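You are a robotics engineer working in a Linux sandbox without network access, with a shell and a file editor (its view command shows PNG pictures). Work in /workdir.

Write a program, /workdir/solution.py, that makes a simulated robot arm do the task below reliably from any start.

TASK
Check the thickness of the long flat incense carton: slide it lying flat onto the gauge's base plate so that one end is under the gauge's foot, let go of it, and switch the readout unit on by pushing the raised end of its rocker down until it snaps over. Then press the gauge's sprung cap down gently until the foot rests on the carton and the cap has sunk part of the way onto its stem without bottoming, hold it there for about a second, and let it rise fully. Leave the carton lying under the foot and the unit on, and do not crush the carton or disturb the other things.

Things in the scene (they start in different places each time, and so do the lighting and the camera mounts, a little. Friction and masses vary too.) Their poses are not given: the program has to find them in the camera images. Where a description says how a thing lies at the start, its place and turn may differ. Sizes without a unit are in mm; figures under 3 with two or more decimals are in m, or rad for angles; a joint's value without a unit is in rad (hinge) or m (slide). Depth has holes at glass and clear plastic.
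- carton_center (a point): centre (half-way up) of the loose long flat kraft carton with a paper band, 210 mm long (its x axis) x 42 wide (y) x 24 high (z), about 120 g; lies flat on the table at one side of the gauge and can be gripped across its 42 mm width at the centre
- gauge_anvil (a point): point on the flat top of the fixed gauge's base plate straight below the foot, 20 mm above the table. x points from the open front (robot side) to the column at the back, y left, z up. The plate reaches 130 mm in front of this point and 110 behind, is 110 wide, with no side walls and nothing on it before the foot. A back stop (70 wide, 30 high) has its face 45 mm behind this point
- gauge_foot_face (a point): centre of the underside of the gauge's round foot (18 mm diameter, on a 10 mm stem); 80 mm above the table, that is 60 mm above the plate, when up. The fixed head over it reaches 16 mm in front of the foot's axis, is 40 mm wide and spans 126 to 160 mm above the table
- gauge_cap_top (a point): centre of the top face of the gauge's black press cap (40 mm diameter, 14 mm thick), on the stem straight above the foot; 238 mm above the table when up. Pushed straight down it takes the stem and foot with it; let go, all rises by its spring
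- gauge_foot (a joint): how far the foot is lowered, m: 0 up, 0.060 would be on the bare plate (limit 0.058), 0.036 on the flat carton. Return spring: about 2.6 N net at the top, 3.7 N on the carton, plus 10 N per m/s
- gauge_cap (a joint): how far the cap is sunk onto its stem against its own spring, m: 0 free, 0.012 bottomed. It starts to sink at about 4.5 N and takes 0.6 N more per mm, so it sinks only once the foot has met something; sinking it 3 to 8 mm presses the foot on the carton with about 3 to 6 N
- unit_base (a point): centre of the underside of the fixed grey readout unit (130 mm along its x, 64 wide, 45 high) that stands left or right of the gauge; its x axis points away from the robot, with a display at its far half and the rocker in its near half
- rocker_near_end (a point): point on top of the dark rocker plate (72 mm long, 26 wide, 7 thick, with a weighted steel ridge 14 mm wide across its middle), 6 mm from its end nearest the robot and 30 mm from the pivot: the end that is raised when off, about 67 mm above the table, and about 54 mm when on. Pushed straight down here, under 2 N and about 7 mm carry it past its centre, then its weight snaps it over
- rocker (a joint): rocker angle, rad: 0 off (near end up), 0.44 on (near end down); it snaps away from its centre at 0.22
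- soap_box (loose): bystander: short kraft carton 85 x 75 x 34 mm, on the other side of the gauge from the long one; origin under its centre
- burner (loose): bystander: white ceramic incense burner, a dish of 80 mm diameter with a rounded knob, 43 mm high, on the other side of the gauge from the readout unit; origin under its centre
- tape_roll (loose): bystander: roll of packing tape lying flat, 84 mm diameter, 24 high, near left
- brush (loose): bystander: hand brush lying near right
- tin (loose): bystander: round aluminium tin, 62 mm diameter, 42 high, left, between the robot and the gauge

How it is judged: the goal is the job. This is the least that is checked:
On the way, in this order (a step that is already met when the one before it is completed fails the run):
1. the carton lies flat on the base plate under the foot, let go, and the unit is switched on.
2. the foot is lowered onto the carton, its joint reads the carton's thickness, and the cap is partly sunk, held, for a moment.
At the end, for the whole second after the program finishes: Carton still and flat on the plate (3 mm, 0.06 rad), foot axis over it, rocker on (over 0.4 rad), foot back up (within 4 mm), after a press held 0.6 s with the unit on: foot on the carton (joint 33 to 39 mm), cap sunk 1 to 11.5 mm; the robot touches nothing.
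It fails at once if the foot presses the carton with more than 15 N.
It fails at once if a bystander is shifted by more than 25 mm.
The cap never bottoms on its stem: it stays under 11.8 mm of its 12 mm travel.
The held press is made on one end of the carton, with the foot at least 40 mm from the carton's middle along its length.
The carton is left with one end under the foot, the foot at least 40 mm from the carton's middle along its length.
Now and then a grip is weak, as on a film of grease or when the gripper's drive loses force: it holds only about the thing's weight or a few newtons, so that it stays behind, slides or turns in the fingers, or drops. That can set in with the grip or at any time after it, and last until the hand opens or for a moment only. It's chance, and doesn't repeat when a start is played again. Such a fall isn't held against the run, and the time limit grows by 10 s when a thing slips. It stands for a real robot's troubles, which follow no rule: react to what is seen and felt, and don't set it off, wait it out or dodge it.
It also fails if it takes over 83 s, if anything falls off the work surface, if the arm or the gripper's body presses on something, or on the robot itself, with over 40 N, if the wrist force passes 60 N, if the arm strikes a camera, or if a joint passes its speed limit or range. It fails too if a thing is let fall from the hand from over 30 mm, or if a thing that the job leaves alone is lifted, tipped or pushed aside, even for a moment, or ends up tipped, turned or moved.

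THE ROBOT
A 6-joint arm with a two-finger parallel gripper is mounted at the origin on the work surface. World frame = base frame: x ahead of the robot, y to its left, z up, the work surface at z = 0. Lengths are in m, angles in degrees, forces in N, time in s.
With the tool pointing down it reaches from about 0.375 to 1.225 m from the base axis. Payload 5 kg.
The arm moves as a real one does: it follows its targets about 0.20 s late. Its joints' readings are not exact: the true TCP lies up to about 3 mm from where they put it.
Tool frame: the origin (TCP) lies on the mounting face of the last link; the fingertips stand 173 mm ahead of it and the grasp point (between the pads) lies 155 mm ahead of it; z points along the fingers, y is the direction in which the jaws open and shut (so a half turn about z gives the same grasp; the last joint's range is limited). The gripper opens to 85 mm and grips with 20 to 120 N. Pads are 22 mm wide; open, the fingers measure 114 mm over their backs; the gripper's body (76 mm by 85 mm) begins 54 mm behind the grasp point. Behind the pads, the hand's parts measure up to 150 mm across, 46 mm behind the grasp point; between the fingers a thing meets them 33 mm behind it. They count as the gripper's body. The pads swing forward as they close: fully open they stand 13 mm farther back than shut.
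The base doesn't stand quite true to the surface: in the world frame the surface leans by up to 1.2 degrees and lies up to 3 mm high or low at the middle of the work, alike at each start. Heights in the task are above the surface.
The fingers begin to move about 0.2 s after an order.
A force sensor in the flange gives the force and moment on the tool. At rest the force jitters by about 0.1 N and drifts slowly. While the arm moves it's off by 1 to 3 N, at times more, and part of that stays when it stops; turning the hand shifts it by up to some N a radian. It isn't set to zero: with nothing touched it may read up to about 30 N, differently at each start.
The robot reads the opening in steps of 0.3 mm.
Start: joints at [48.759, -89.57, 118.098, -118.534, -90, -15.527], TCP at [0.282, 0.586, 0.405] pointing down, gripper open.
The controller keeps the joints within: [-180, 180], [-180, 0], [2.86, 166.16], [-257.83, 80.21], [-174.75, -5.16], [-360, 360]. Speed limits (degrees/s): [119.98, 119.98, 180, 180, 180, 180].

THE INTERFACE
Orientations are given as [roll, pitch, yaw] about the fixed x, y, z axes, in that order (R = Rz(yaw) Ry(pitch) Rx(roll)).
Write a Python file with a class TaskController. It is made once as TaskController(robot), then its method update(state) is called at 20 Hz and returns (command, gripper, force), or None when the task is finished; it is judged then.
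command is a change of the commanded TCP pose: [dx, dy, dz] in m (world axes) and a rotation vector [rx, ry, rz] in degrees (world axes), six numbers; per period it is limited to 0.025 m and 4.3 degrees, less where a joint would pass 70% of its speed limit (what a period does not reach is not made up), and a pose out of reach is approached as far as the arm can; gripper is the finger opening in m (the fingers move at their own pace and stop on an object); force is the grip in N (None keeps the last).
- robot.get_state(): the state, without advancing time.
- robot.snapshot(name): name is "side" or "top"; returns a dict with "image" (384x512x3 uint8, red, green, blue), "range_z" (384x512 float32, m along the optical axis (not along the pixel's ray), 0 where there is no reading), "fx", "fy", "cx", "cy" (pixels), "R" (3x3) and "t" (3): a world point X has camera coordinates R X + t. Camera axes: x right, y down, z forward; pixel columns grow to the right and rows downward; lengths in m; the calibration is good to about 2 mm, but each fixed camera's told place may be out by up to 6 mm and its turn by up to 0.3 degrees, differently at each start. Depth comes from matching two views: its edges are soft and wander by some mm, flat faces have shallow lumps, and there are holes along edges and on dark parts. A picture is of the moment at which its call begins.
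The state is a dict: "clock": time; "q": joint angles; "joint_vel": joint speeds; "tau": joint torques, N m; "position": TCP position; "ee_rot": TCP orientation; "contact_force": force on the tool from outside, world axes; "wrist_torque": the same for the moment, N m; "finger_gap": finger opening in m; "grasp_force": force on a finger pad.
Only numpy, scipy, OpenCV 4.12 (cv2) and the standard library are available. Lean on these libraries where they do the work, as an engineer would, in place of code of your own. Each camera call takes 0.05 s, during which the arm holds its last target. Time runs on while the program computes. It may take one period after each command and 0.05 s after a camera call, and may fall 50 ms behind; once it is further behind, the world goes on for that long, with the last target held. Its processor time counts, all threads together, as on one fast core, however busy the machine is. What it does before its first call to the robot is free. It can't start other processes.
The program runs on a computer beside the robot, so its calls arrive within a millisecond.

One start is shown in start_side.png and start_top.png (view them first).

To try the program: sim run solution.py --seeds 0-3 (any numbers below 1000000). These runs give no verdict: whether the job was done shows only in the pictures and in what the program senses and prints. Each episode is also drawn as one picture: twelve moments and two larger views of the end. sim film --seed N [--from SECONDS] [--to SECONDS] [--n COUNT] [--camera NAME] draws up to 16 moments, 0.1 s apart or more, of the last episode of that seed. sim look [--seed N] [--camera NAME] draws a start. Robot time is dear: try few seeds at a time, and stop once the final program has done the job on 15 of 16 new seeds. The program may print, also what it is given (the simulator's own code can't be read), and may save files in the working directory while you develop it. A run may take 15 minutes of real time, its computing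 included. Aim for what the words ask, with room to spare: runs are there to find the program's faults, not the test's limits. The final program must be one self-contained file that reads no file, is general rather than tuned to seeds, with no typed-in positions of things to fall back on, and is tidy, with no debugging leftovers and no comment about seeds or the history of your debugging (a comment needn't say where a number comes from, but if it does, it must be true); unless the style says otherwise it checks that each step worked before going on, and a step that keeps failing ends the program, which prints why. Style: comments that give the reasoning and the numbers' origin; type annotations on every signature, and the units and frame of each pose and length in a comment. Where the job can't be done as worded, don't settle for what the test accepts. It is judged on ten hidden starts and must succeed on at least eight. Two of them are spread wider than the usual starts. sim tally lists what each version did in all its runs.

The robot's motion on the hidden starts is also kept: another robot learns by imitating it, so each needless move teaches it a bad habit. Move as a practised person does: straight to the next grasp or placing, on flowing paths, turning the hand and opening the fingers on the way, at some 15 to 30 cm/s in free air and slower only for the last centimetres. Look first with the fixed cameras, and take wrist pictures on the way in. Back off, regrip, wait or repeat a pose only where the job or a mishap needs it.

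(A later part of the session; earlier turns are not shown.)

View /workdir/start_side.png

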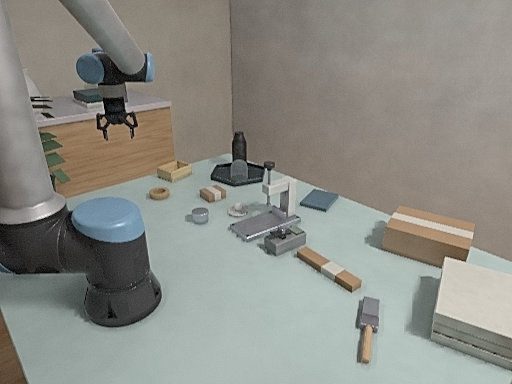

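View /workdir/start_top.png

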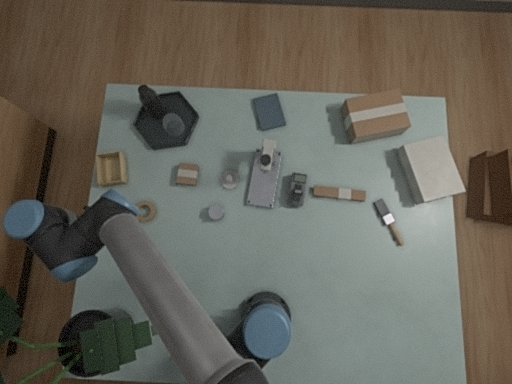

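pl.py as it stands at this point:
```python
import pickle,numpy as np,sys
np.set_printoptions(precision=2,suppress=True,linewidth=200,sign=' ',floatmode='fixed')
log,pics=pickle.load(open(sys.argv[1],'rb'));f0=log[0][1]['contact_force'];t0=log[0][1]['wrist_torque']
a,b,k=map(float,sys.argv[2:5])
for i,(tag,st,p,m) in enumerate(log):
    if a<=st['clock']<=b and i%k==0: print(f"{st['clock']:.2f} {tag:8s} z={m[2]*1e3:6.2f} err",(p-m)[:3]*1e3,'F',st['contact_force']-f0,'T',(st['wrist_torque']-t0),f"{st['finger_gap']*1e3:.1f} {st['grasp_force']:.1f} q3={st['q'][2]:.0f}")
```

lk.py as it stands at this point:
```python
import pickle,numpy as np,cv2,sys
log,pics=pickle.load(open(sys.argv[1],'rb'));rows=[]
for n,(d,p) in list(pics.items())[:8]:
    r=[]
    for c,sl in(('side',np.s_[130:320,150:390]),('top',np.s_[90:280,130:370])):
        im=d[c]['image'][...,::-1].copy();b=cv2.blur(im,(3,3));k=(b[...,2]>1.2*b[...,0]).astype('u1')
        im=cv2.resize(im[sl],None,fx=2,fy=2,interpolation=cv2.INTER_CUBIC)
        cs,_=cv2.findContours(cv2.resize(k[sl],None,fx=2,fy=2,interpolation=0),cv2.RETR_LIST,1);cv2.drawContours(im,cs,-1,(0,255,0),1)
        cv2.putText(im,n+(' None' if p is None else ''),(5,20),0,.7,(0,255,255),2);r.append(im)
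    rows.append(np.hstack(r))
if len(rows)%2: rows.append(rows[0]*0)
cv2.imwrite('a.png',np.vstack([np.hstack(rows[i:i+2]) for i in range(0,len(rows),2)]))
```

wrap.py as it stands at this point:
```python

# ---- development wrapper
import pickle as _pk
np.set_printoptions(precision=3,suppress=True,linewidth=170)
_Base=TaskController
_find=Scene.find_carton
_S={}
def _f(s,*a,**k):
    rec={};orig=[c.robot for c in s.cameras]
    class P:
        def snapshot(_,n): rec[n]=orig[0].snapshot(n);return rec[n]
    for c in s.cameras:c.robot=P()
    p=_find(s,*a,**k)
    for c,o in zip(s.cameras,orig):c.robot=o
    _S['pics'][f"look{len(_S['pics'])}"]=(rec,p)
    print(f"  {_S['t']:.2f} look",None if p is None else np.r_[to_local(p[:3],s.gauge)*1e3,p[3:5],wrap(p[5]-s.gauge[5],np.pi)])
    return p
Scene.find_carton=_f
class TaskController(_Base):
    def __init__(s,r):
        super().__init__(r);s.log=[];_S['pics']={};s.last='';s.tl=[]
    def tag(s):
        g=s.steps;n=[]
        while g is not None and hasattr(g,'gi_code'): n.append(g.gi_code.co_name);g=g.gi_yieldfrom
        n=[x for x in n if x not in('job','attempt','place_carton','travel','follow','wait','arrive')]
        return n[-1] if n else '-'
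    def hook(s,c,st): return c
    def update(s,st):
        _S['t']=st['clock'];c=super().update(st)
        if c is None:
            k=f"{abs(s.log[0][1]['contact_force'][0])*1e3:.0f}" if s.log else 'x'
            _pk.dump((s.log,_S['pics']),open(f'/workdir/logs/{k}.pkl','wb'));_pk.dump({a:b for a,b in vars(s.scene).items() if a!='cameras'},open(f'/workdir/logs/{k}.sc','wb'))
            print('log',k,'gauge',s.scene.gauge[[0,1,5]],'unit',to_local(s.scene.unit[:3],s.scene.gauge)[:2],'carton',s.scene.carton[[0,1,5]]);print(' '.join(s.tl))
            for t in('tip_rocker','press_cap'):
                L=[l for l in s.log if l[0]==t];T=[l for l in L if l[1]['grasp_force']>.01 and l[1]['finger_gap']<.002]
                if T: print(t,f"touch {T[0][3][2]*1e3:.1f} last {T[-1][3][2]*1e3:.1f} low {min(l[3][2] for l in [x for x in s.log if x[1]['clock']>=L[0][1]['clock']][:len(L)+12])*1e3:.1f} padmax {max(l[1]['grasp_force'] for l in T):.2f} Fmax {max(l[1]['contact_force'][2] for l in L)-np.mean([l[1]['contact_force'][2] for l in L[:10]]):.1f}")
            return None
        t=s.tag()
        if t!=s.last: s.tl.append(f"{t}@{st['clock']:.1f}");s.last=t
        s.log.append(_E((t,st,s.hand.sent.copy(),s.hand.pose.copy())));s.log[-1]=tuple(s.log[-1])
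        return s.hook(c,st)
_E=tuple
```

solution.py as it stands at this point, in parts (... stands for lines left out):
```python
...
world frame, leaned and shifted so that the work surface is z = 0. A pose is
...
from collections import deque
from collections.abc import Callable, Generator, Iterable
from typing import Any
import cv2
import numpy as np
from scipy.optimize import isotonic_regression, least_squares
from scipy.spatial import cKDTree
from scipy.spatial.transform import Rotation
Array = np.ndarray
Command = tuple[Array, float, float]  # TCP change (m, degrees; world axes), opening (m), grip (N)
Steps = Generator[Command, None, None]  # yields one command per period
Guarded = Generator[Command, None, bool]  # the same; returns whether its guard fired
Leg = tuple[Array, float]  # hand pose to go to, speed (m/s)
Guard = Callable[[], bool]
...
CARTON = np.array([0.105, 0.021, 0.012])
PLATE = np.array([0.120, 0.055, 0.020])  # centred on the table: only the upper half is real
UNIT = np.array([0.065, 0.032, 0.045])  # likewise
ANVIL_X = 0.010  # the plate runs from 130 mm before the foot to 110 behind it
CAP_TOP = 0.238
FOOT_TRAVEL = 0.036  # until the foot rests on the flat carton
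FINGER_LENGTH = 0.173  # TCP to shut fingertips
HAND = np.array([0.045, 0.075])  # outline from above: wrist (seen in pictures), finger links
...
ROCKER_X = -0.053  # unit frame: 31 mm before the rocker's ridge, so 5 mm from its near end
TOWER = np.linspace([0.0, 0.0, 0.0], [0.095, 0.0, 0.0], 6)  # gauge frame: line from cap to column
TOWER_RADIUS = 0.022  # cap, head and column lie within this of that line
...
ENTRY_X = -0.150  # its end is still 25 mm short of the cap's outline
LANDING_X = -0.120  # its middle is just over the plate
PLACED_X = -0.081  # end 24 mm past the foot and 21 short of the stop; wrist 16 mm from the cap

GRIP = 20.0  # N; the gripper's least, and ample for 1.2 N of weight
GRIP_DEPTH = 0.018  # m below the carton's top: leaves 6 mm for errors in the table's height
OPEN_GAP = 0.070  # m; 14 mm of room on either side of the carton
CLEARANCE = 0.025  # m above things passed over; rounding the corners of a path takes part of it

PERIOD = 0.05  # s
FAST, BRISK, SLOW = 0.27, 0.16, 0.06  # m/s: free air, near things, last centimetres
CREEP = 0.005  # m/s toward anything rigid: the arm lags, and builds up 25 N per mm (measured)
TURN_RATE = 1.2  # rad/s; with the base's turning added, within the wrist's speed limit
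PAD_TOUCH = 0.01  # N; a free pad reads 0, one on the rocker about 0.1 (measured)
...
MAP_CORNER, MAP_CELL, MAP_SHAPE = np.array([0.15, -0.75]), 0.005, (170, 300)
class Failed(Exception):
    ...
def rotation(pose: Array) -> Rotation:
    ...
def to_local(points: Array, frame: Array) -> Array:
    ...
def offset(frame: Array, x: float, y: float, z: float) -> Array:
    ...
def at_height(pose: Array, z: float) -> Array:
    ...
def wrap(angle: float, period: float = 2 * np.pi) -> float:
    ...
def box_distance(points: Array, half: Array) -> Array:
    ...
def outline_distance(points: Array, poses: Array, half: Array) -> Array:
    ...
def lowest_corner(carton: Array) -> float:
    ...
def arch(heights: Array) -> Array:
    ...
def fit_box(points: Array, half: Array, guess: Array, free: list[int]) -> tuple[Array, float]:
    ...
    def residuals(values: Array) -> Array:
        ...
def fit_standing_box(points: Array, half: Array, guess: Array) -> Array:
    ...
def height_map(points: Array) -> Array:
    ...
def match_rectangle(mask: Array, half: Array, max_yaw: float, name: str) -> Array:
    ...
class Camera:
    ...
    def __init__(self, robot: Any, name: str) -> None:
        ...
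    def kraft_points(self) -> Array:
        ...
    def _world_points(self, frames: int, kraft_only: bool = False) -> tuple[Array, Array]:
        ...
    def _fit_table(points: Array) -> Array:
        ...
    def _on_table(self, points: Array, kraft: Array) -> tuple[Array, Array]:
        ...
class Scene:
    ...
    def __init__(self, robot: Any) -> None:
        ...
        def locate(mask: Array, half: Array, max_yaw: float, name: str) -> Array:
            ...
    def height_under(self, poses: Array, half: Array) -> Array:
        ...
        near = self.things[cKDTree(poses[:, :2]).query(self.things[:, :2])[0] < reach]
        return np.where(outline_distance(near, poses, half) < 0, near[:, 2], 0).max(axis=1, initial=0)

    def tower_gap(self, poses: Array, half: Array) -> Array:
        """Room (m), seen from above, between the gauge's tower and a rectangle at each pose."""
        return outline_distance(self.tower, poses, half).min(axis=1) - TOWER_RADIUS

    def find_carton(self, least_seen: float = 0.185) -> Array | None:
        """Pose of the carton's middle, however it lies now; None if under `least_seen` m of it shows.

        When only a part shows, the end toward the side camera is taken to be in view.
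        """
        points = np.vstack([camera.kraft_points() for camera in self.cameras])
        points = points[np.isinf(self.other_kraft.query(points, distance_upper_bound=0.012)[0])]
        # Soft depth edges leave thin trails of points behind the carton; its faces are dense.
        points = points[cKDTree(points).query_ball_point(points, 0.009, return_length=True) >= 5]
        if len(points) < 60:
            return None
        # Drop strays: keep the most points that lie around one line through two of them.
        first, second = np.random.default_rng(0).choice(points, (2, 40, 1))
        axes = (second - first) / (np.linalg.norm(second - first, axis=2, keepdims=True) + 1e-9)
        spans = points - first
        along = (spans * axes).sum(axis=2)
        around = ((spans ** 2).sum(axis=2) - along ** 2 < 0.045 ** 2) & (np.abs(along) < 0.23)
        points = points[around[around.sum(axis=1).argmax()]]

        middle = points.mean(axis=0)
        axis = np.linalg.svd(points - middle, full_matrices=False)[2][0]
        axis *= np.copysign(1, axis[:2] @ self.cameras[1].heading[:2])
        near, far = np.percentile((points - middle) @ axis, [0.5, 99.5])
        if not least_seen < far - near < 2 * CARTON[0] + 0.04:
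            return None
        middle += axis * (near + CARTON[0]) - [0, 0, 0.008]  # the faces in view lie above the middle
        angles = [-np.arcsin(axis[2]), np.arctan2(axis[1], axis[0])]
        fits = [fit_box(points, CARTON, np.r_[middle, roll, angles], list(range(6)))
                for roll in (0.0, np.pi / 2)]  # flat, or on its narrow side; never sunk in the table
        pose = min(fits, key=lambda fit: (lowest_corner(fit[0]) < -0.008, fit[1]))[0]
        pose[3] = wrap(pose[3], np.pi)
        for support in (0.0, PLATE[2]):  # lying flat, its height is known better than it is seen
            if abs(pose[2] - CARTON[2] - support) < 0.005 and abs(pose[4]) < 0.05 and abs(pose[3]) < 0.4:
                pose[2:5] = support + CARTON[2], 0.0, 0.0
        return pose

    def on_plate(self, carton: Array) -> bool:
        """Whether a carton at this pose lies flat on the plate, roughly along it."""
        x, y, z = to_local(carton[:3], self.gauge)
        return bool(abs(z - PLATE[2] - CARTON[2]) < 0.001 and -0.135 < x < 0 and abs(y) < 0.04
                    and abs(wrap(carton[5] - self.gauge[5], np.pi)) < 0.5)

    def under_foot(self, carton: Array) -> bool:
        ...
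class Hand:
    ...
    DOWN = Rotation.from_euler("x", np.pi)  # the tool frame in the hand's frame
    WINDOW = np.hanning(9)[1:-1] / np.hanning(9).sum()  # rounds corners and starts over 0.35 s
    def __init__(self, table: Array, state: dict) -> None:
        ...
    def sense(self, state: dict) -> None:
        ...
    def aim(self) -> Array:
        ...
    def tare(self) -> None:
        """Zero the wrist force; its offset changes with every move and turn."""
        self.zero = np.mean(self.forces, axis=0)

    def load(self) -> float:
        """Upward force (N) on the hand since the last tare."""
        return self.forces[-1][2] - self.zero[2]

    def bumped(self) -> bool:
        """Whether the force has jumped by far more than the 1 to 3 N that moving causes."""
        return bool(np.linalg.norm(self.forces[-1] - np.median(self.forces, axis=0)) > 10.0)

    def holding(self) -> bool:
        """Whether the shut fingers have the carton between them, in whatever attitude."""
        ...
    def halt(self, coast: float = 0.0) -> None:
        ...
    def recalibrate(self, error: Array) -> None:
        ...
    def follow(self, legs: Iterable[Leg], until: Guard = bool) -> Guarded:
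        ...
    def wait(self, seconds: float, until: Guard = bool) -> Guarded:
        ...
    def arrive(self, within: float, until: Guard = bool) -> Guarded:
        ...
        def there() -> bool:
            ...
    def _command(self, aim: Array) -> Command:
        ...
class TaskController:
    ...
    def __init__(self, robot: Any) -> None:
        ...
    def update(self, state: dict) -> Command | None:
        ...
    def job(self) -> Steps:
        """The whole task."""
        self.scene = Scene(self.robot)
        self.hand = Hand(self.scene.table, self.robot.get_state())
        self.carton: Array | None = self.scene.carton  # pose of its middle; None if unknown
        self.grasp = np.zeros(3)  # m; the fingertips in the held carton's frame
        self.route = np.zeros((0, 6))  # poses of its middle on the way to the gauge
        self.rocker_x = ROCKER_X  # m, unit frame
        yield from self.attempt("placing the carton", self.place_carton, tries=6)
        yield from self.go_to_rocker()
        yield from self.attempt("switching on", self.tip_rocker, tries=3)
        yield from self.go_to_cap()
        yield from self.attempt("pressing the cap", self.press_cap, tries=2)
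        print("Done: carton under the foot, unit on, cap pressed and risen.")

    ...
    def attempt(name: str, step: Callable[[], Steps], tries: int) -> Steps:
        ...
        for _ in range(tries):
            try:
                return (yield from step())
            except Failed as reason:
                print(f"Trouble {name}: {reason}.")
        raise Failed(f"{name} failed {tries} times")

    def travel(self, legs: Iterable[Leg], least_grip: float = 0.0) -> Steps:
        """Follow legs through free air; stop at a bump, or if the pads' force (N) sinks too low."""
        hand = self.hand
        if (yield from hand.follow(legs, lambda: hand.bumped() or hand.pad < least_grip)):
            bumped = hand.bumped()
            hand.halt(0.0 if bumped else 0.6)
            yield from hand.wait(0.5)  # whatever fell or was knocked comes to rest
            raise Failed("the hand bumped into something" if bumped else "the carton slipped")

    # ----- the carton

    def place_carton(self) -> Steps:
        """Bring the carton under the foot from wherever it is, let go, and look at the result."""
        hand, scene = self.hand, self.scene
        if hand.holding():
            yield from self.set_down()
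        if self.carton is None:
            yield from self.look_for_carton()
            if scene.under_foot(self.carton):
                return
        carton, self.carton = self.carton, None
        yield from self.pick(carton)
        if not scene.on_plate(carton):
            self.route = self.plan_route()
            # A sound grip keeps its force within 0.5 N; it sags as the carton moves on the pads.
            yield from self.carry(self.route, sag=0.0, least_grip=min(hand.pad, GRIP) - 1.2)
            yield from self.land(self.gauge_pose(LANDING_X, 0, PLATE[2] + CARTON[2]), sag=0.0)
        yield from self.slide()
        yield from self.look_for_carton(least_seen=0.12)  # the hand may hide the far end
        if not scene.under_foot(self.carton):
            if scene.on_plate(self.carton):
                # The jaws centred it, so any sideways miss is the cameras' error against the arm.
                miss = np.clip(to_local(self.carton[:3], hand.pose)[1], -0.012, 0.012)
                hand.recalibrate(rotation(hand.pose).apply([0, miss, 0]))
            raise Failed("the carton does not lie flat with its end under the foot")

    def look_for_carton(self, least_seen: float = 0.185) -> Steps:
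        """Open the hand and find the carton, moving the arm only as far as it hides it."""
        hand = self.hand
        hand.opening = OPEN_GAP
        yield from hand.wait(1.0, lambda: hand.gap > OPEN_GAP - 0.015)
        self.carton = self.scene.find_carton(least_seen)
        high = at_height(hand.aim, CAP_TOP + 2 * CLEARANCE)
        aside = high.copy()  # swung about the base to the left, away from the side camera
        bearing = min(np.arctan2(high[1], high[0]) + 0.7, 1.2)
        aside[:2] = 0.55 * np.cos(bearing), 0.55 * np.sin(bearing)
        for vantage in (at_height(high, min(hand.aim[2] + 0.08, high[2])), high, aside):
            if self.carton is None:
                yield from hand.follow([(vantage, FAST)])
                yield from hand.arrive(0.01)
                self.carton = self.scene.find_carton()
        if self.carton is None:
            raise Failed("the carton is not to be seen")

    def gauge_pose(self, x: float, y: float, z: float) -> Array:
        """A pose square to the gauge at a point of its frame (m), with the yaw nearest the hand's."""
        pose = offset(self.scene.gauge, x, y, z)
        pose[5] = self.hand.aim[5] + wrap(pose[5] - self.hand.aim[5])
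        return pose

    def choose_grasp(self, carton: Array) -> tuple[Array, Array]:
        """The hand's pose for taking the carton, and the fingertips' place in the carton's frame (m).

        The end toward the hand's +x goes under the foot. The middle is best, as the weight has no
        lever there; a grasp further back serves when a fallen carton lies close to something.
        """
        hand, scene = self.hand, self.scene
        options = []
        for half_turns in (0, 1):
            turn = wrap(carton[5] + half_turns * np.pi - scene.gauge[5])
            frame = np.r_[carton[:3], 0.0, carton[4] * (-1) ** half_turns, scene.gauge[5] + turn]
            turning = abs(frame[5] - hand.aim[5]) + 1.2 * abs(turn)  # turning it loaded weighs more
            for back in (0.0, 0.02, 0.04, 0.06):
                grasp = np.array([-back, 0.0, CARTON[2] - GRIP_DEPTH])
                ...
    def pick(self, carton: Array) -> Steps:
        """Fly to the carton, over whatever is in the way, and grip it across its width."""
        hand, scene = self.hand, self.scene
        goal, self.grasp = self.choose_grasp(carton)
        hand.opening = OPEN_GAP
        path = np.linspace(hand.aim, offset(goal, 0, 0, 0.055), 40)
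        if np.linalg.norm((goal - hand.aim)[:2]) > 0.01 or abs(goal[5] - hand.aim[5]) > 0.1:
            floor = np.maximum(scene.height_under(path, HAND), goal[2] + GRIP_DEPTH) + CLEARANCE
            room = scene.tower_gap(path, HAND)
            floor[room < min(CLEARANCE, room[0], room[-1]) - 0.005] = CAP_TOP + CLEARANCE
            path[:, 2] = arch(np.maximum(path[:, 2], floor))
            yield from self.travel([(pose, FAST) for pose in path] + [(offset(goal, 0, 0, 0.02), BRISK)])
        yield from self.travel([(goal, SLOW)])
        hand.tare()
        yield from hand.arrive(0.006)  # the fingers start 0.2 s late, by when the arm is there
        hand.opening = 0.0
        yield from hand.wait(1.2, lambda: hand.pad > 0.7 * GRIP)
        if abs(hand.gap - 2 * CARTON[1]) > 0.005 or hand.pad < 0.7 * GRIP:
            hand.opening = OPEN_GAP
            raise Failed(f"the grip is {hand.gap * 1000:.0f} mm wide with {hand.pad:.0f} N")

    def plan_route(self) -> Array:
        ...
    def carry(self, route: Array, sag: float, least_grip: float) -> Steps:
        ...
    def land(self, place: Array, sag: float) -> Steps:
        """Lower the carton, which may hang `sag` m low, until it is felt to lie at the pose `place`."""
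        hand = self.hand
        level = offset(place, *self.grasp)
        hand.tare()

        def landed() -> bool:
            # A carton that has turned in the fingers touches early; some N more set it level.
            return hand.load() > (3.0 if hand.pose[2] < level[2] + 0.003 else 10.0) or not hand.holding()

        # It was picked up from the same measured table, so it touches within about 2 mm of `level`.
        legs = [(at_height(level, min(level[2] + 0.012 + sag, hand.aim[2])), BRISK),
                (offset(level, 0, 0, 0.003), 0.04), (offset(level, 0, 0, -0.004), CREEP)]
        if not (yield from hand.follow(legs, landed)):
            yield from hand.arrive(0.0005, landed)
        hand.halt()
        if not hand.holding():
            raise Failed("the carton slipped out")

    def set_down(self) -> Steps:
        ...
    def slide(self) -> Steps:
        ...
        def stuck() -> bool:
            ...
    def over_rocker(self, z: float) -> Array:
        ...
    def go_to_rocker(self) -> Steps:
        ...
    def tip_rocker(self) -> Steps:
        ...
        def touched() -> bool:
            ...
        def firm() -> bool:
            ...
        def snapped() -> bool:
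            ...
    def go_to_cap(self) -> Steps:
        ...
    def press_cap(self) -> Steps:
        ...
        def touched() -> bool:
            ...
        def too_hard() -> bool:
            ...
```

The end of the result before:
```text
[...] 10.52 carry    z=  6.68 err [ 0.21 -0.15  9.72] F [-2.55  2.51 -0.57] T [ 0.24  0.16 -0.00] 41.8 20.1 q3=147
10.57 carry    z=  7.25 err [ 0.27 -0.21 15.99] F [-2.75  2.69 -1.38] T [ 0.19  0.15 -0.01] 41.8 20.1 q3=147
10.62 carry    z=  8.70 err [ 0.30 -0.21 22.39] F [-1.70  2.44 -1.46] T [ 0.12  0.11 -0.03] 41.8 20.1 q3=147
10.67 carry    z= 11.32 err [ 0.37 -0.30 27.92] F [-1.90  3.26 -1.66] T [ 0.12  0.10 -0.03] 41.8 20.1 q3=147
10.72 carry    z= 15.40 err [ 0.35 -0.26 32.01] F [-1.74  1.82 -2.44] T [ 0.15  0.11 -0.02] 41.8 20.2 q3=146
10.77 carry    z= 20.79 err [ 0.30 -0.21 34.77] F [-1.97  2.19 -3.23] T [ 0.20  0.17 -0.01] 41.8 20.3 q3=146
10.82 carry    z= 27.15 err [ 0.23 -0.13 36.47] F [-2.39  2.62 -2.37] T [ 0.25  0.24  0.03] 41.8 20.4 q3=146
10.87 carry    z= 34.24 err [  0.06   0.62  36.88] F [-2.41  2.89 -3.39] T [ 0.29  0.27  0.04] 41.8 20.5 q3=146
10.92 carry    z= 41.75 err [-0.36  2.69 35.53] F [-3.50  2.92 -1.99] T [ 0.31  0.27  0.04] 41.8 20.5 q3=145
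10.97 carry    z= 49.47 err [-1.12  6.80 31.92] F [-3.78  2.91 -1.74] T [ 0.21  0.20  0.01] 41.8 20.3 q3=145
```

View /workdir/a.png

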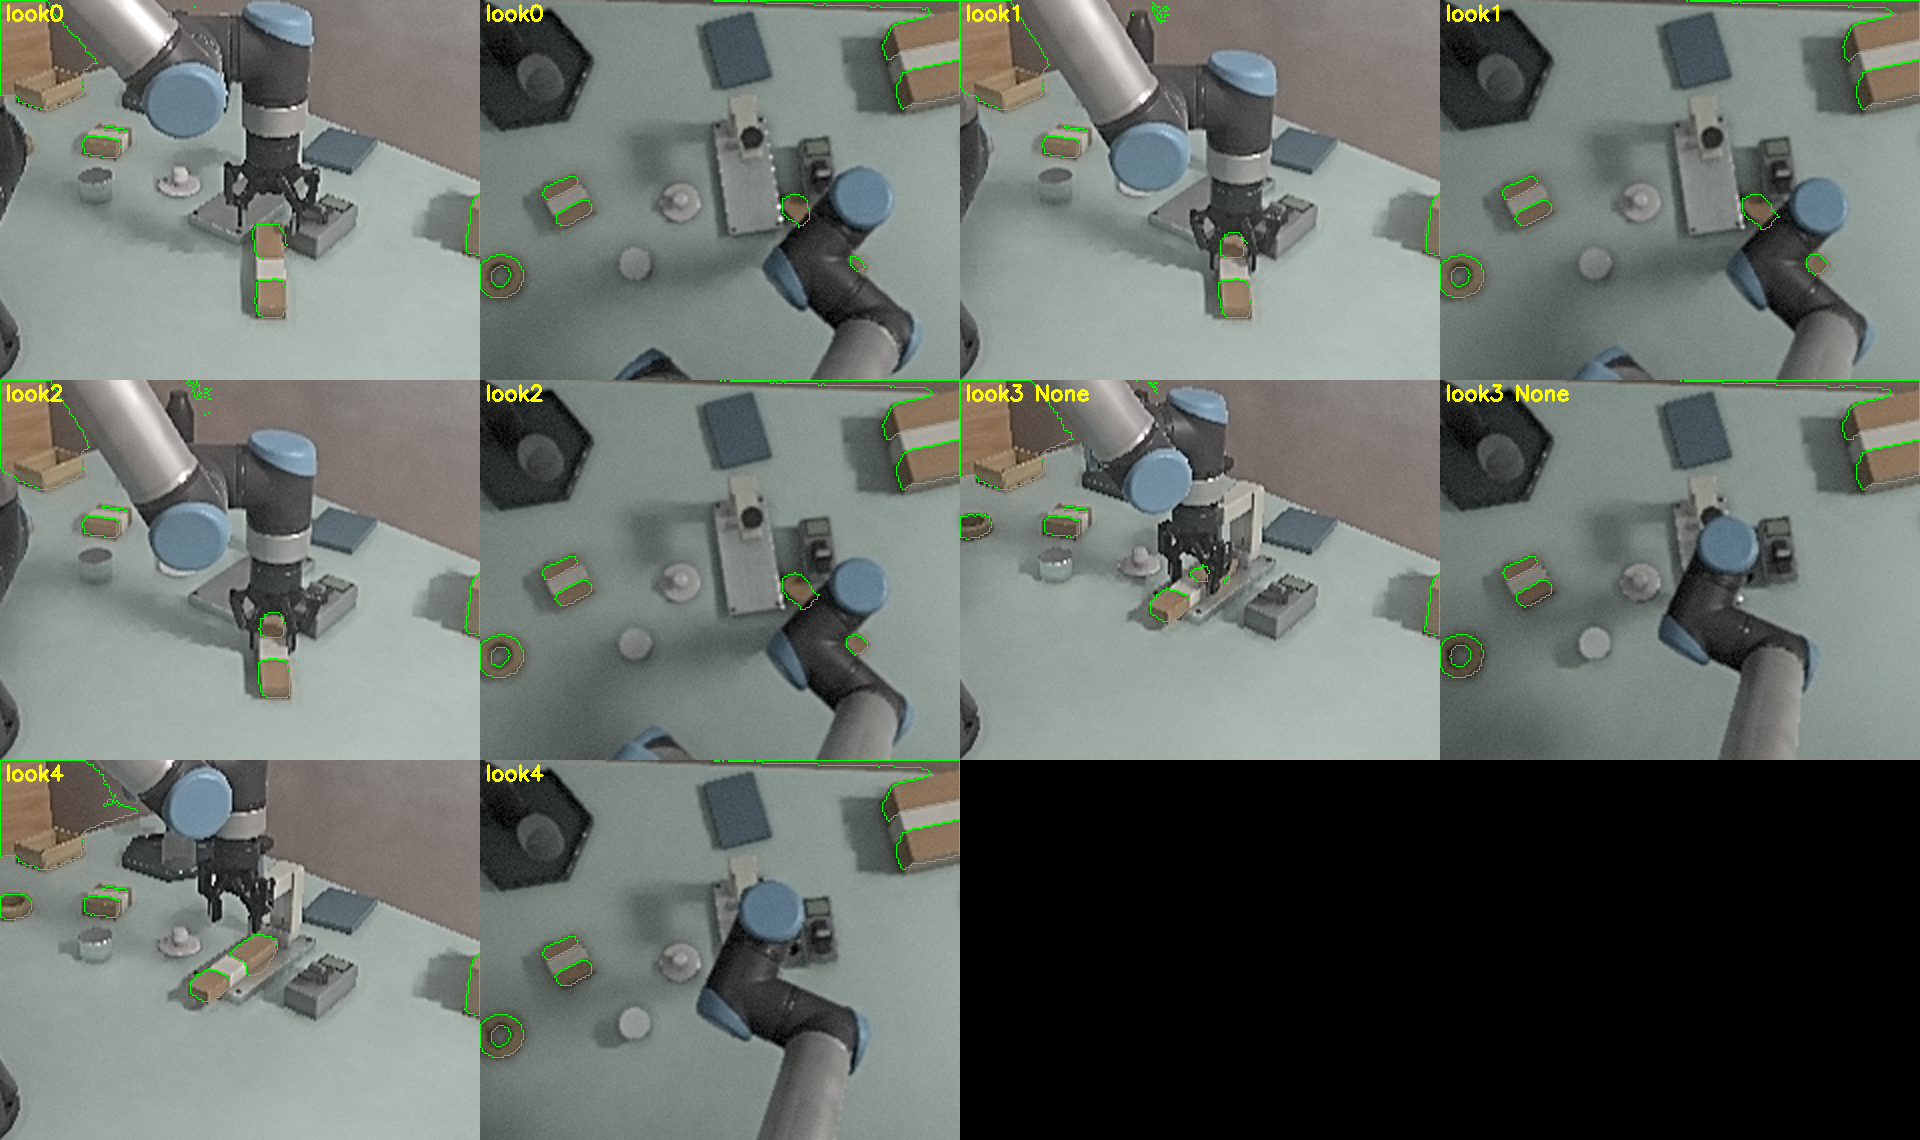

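```bash
cd /workdir; python3 - <<'E'
s=open('solution.py').read()
def rep(a,b):
    global s
    assert s.count(a)==1,(s.count(a),a)
    s=s.replace(a,b)
def between(a,b,new):
    global s
    i=s.index(a);j=s.index(b,i);s=s[:i]+new+s[j:]
between("    def find_carton(","    def on_plate(",'''    def _carton_points(self) -> Array:
        """Fresh points (m) of the carton: kraft that was not there at the start, without strays."""
        points = np.vstack([camera.kraft_points() for camera in self.cameras])
        points = points[np.isinf(self.other_kraft.query(points, distance_upper_bound=0.012)[0])]
        # Soft depth edges leave thin trails of points behind the carton; its faces are dense.
        points = points[cKDTree(points).query_ball_point(points, 0.009, return_length=True) >= 5]
        if len(points) < 50:
            return points[:0]
        # Keep the most points that lie around one line through two of them.
        first, second = np.random.default_rng(0).choice(points, (2, 40, 1))
        axes = (second - first) / (np.linalg.norm(second - first, axis=2, keepdims=True) + 1e-9)
        spans = points - first
        along = (spans * axes).sum(axis=2)
        around = ((spans ** 2).sum(axis=2) - along ** 2 < 0.045 ** 2) & (np.abs(along) < 0.23)
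        return points[around[around.sum(axis=1).argmax()]]

    @staticmethod
    def _settled(carton: Array) -> Array:
        """The pose made exactly level if it is seen to lie flat on the table or the plate."""
        for support in (0.0, PLATE[2]):
            if (np.abs(carton[2:5] - [support + CARTON[2], 0, 0]) < [0.005, 0.4, 0.05]).all():
                return np.r_[carton[:2], support + CARTON[2], 0.0, 0.0, carton[5]]
        return carton

    def find_carton(self, least_seen: float = 0.185) -> Array | None:
        """Pose of the carton's middle, however it lies now; None if under `least_seen` m of it shows."""
        points = self._carton_points()
        if not len(points):
            return None
        middle = points.mean(axis=0)
        axis = np.linalg.svd(points - middle, full_matrices=False)[2][0]
        axis *= np.copysign(1, axis[:2] @ self.cameras[1].heading[:2])
        near, far = np.percentile((points - middle) @ axis, [0.5, 99.5])
        if not least_seen < far - near < 2 * CARTON[0] + 0.04:
            return None
        # The end toward the side camera shows best, and the faces in view lie above the middle.
        middle += axis * (near + CARTON[0]) - [0, 0, 0.008]
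        angles = [-np.arcsin(axis[2]), np.arctan2(axis[1], axis[0])]
        fits = [fit_box(points, CARTON, np.r_[middle, roll, angles], list(range(6)))
                for roll in (0.0, np.pi / 2)]  # flat, or on its narrow side; never sunk in the table
        pose = min(fits, key=lambda fit: (lowest_corner(fit[0]) < -0.008, fit[1]))[0]
        pose[3] = wrap(pose[3], np.pi)
        return self._settled(pose)

    def find_released_carton(self) -> Array | None:
        """Pose of the middle of a carton just left square on the plate; None if it does not show.

        The hand may hide all but the end that sticks out in front, so only the position is fitted.
        """
        points = self._carton_points()
        if not len(points):
            return None
        front = np.percentile(to_local(points, self.gauge)[:, 0], 0.5)
        guess = offset(self.gauge, front + CARTON[0], 0, PLATE[2] + CARTON[2])
        return self._settled(fit_box(points, CARTON, guess, [0, 1, 2])[0])

''')
between("    def travel(","    def gauge_pose(",'''    def travel(self, legs: Iterable[Leg], least_grip: float = 0.0) -> Steps:
        """Follow legs through free air; stop at a bump, or if the pads' force (N) sinks too low."""
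        hand, start = self.hand, self.hand.pose

        def bumped() -> bool:
            # The closing pads press the carton down, so the force also jumps as it is lifted off.
            return hand.jolted() and not (hand.holding() and np.linalg.norm((hand.pose - start)[:3]) < 0.02)

        if (yield from hand.follow(legs, lambda: bumped() or hand.pad < least_grip)):
            reason = "the hand bumped into something" if bumped() else "the carton slipped"
            hand.halt(0.0 if bumped() else 0.6)
            yield from hand.wait(0.5)  # whatever fell or was knocked comes to rest
            raise Failed(reason)

    # ----- the carton

    def place_carton(self) -> Steps:
        """Bring the carton under the foot from wherever it is, let go, and look at the result."""
        hand, scene = self.hand, self.scene
        carton, self.carton = self.carton, None
        if carton is None:
            if hand.holding():
                yield from self.set_down()
            carton = yield from self.look_for_carton()
            if abs(carton[3]) > ON_SIDE:
                yield from self.topple(carton)
                carton = yield from self.look_for_carton()
                if abs(carton[3]) > ON_SIDE:
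                    raise Failed("the carton still stands on its narrow side")
            if scene.under_foot(carton):
                return
        yield from self.pick(carton)
        if not scene.on_plate(carton):
            self.route = self.plan_route()
            # A sound grip keeps its force within 0.5 N; it sags as the carton moves on the pads.
            yield from self.carry(self.route, sag=0.0, least_grip=min(hand.pad, GRIP) - 1.2)
            yield from self.land(self.gauge_pose(LANDING_X, 0, PLATE[2] + CARTON[2]), sag=0.0)
        yield from self.slide()
        yield from self.let_go()
        carton = scene.find_released_carton()
        if carton is None or not scene.on_plate(carton):
            raise Failed("the carton is not seen to lie flat on the plate")
        if not scene.under_foot(carton):
            # The jaws centred it, so any sideways miss is the cameras' error against the arm.
            miss = np.clip(to_local(carton[:3], hand.pose)[1], -0.012, 0.012)
            hand.recalibrate(rotation(hand.pose).apply([0, miss, 0]))
            raise Failed("the carton's end is not well under the foot")

    def let_go(self) -> Steps:
        """Open the fingers until they are clear of the carton."""
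        self.hand.opening = OPEN_GAP
        yield from self.hand.wait(1.0, lambda: self.hand.gap > OPEN_GAP - 0.015)

    def look_for_carton(self) -> Generator[Command, None, Array]:
        """Open the hand and return the carton's pose, moving the arm only as far as it hides it."""
        hand = self.hand
        yield from self.let_go()
        high = at_height(hand.aim, CAP_TOP + 2 * CLEARANCE)
        aside = high.copy()  # swung about the base to the left, away from the side camera
        bearing = min(np.arctan2(high[1], high[0]) + 0.7, 1.2)
        aside[:2] = 0.55 * np.cos(bearing), 0.55 * np.sin(bearing)
        for vantage in (hand.aim, at_height(high, min(hand.aim[2] + 0.08, high[2])), high, aside):
            yield from self.travel([(vantage, FAST)])
            yield from hand.arrive(0.01)
            if (carton := self.scene.find_carton()) is not None:
                return carton
        raise Failed("the carton is not to be seen")

''')
rep("    def bumped(self)","    def jolted(self)")
between("    def pick(","        hand.tare()\n        yield from hand.arrive(0.006)",'''    def reach(self, goal: Array) -> Steps:
        """Fly over whatever is in the way, opening the fingers, and come down astride the carton."""
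        hand, scene = self.hand, self.scene
        hand.opening = OPEN_GAP
        if np.linalg.norm((goal - hand.aim)[:2]) > 0.01 or abs(goal[5] - hand.aim[5]) > 0.1:
            path = np.linspace(hand.aim, offset(goal, 0, 0, 0.055), 40)
            floor = np.maximum(scene.height_under(path, HAND), goal[2] + GRIP_DEPTH) + CLEARANCE
            room = scene.tower_gap(path, HAND)
            floor[room < min(CLEARANCE, room[0], room[-1]) - 0.005] = CAP_TOP + CLEARANCE
            path[:, 2] = arch(np.maximum(path[:, 2], floor))
            yield from self.travel([(pose, FAST) for pose in path])
        if hand.aim[2] > goal[2] + 0.02:
            yield from self.travel([(offset(goal, 0, 0, 0.02), BRISK)])
        yield from self.travel([(goal, SLOW)])

    def topple(self, carton: Array) -> Steps:
        """Tip a carton that stands on its narrow side flat, toward the side with more room."""
        scene = self.scene
        start = offset(self.choose_grasp(carton)[0], 0, 0, 0.007)  # open pads: 12 mm below its top

        def crowding(side: int) -> float:
            end = offset(start, 0, side * 0.055, 0)[None]
            return scene.height_under(end, CARTON + [0, 0.025, 0])[0] + (scene.tower_gap(end, HAND)[0] < 0.006)

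        side = min((-1, 1), key=crowding)
        yield from self.reach(start)
        # A pad meets it after 23 mm. It falls after a turn of 30 degrees, over which the point
        # pushed moves 21 mm on and 8 mm up; rising with it keeps friction from holding it down.
        yield from self.travel([(offset(start, 0, side * 0.020, 0), SLOW),
                                (offset(start, 0, side * 0.055, 0.012), SLOW)])
        yield from self.hand.wait(0.7)

    def pick(self, carton: Array) -> Steps:
        """Go to the carton and grip it across its width."""
        hand = self.hand
        goal, self.grasp = self.choose_grasp(carton)
        yield from self.reach(goal)
''')
rep("CLEARANCE = 0.025 ","ON_SIDE = 0.9  # rad of roll; rolled less, the closing jaws set the carton flat\nCLEARANCE = 0.025 ")
rep("# pose of its middle; None if unknown","# pose of its middle, until it is touched")
open('solution.py','w').write(s)
w=open('wrap.py').read().replace("_find=Scene.find_carton\n","").replace("def _f(s,*a,**k):","def _f(_find,s,*a,**k):").replace("Scene.find_carton=_f","for _n in('find_carton','find_released_carton'): setattr(Scene,_n,(lambda f:lambda s,*a,**k:_f(f,s,*a,**k))(getattr(Scene,_n)))");open('wrap.py','w').write(w)
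E
(cat solution.py wrap.py drop.py; echo "DROP={'2502':.31,'1626':.19,'13762':.2,'5858':.19}") > dev.py; for s in 5 1 4 6; do sim run dev.py --seeds $s | grep -v '^1 run' ; done
```

```text
seed 5: ran (34.7 s, 0.15 s of it while the program computed)
  peaks (forces smoothed over 0.04 s; joint_speed as a share of its limit): {'wrist_N': 8.69, 'joint_speed': 0.3}
  printed:
    DROP 4.0
    Trouble placing the carton: the carton slipped.
      5.40 look None
      6.20 look [-75.353 249.768  22.774   1.541  -0.031   1.341]
      8.85 look None
      9.65 look None
      10.80 look None
      12.80 look [-53.709 244.818  22.527  -1.034   0.002   1.144]
    Trouble placing the carton: the carton still stands on its narrow side.
      12.95 look [-54.099 245.118  21.962  -1.034  -0.004   1.141]
      16.90 look None
      17.70 look [-45.965 243.517  12.      0.      0.      1.073]
      24.40 look [-80.965  -1.159  32.      0.      0.      0.   ]
    Done: carton under the foot, unit on, cap pressed and risen.
    log 2502 gauge [ 0.555 -0.012 -0.137] unit [-0.048 -0.145] carton [ 0.537  0.337 -1.43 ]
    reach@0.0 pick@2.5 carry@3.3 let_go@4.8 look_for_carton@5.3 reach@6.2 topple@7.2 look_for_carton@8.8 reach@12.9 topple@15.2 look_for_carton@16.9 reach@17.7 pick@18.6 carry@19.3 land@20.9 slide@23.0 let_go@24.1 go_to_rocker@24.4 tip_rocker@25.6 go_to_cap@27.1 press_cap@28.6
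    tip_rocker touch 69.3 last 61.8 low 60.5 padmax 0.28 Fmax 0.9
    press_cap touch 238.2 last 235.5 low 197.7 padmax 3.59 Fmax 8.0
seed 5 drawn, picture: /workdir/pics/film_29_5.png
seed 1: ran (13.6 s, 0.15 s of it while the program computed)
  peaks (forces smoothed over 0.04 s; joint_speed as a share of its limit): {'wrist_N': 15.78, 'joint_speed': 0.47}
  printed:
    DROP 4.55
    Trouble placing the carton: the carton slipped.
      5.95 look [-141.154  132.775   44.219    0.296   -0.263    1.112]
      11.70 look [-82.934   6.389  32.      0.      0.      0.   ]
    Giving up: the hand bumped into something.
    log 1626 gauge [ 0.594 -0.005  0.249] unit [-0.036  0.14 ] carton [0.564 0.353 1.222]
    reach@0.0 pick@2.5 carry@3.3 let_go@5.3 look_for_carton@5.9 reach@6.0 pick@7.4 carry@8.1 land@9.4 slide@10.3 let_go@11.4 go_to_rocker@11.7
seed 1 drawn, picture: /workdir/pics/film_30_1.png
seed 4: ran (22.82 s, 0.17 s of it while the program computed)
  peaks (forces smoothed over 0.04 s; joint_speed as a share of its limit): {'wrist_N': 27.95, 'joint_speed': 0.41}
  printed:
    DROP 5.975
    Trouble placing the carton: the carton slipped.
      7.38 look [-122.126 -117.054   33.612    0.003   -0.217   -0.281]
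      12.72 look [-81.924  -4.182  32.      0.      0.      0.   ]
    Done: carton under the foot, unit on, cap pressed and risen.
    log 13762 gauge [ 0.55  -0.009 -0.25 ] unit [-0.024  0.144] carton [ 0.448 -0.276 -0.966]
    reach@0.0 pick@4.3 carry@5.1 let_go@6.7 look_for_carton@7.3 reach@7.4 pick@8.2 carry@8.9 land@9.7 slide@11.3 let_go@12.4 go_to_rocker@12.7 tip_rocker@13.9 go_to_cap@15.3 press_cap@16.7
    tip_rocker touch 70.1 last 63.2 low 61.5 padmax 0.28 Fmax 1.1
    press_cap touch 239.7 last 240.0 low 199.2 padmax 3.61 Fmax 7.4
seed 4 drawn, picture: /workdir/pics/film_31_4.png
seed 6: ran (17.02 s, 0.17 s of it while the program computed)
  peaks (forces smoothed over 0.04 s; joint_speed as a share of its limit): {'wrist_N': 43.1, 'joint_speed': 0.31}
  printed:
    DROP 6.025
    Trouble placing the carton: the carton slipped.
      7.42 look [-131.641  -68.705   21.266   -1.53     0.021   -0.134]
    Trouble placing the carton: the hand bumped into something.
      9.57 look [-130.753  -67.834   21.035    1.471    0.002   -0.197]
    Trouble placing the carton: the hand bumped into something.
      11.82 look [-131.356  -67.17    20.833    1.465    0.005   -0.249]
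    Trouble placing the carton: the hand bumped into something.
      14.07 look [-128.549  -67.473   20.428    1.471    0.022   -0.278]
    Trouble placing the carton: the hand bumped into something.
      14.93 look [-133.768  -66.285   20.775    1.522    0.002   -0.271]
    Trouble placing the carton: the hand bumped into something.
    Giving up: placing the carton failed 6 times.
    log 5858 gauge [ 0.544  0.066 -0.088] unit [-0.019 -0.142] carton [ 0.493 -0.235  0.06 ]
    reach@0.0 pick@4.2 carry@5.0 let_go@6.8 look_for_carton@7.4 reach@7.4 topple@8.2 look_for_carton@9.5 reach@9.6 topple@10.5 look_for_carton@11.8 reach@11.8 topple@12.7 look_for_carton@14.0 reach@14.1 look_for_carton@14.9 reach@14.9
seed 6 drawn, picture: /workdir/pics/film_32_6.png
```

```bash
cd /workdir; python3 pl.py logs/1626.pkl 11.3 13.6 1 | cut -c1-130; python3 lk.py logs/2502.pkl; sim film --seed 1 --from 11.3 --to 13.5 --n 8
```

View /workdir/pics/film_30_1.png

```text
11.30 slide    z= 29.61 err [ 7.87  2.56 -0.45] F [-10.79  -1.73  12.57] T [-0.52  1.44 -0.16] 44.1 19.2 q3=144
11.35 slide    z= 29.59 err [ 5.56  1.96 -0.44] F [-10.05  -1.27  12.98] T [-0.52  1.48 -0.17] 44.1 19.2 q3=144
11.40 let_go   z= 29.61 err [ 3.62  1.46 -0.45] F [-10.10  -2.09  13.21] T [-0.55  1.49 -0.15] 44.1 19.1 q3=144
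11.45 let_go   z= 29.58 err [ 2.18  1.07 -0.42] F [-10.40  -2.47  13.53] T [-0.56  1.51 -0.15] 44.1 19.1 q3=144
11.50 let_go   z= 29.60 err [ 1.14  0.81 -0.45] F [-10.62  -2.38  13.80] T [-0.58  1.54 -0.17] 44.1 19.1 q3=144
11.55 let_go   z= 29.59 err [ 0.54  0.67 -0.43] F [-10.60  -2.26  14.37] T [-0.60  1.56 -0.15] 44.1 19.1 q3=144
11.60 let_go   z= 29.55 err [ 0.20  0.55 -0.40] F [-11.01  -2.04  14.14] T [-0.61  1.59 -0.17] 44.1 19.1 q3=144
11.65 let_go   z= 29.39 err [ 0.11  0.28 -0.23] F [-5.18 -1.19 -0.04] T [ 0.09  0.03 -0.05] 50.2 0.0 q3=144
11.70 go_to_rocker z= 29.22 err [ 0.00  0.00  0.00] F [-5.44 -1.36 -0.15] T [ 0.04  0.03 -0.07] 57.3 0.0 q3=144
11.85 go_to_rocker z= 29.12 err [-0.08 -0.08  0.09] F [-5.20 -1.40 -0.03] T [ 0.05  0.02 -0.07] 70.1 0.0 q3=144
11.90 go_to_rocker z= 29.17 err [-0.13 -0.04  0.05] F [-5.32 -1.06 -0.09] T [ 0.07  0.04 -0.08] 70.1 0.0 q3=144
11.95 go_to_rocker z= 29.15 err [-0.07 -0.03  0.06] F [-5.46 -1.45 -0.07] T [ 0.05  0.02 -0.06] 70.1 0.0 q3=144
12.00 go_to_rocker z= 29.17 err [-0.03  0.06  0.04] F [-5.03 -1.71 -0.36] T [ 0.07  0.04 -0.08] 70.1 0.0 q3=144
12.05 go_to_rocker z= 29.21 err [-0.03  0.01  0.00] F [-5.30 -1.46 -0.12] T [ 0.04  0.03 -0.06] 70.1 0.0 q3=144
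12.10 go_to_rocker z= 29.23 err [-0.03  0.01 -0.01] F [-5.23 -1.24 -0.31] T [ 0.06  0.05 -0.09] 70.1 0.0 q3=144
12.15 go_to_rocker z= 29.21 err [ 0.03  0.04  0.00] F [-5.30 -1.30 -0.32] T [ 0.06  0.03 -0.06] 70.1 0.0 q3=144
12.20 go_to_rocker z= 29.24 err [-0.03  0.04 -0.03] F [-5.18 -1.17 -0.47] T [ 0.06  0.03 -0.08] 70.1 0.0 q3=144
12.25 go_to_rocker z= 29.19 err [ 0.02  0.00  0.03] F [-4.95 -1.26 -0.15] T [ 0.06  0.02 -0.07] 70.1 0.0 q3=144
picture: /workdir/pics/part_1_1.png
```

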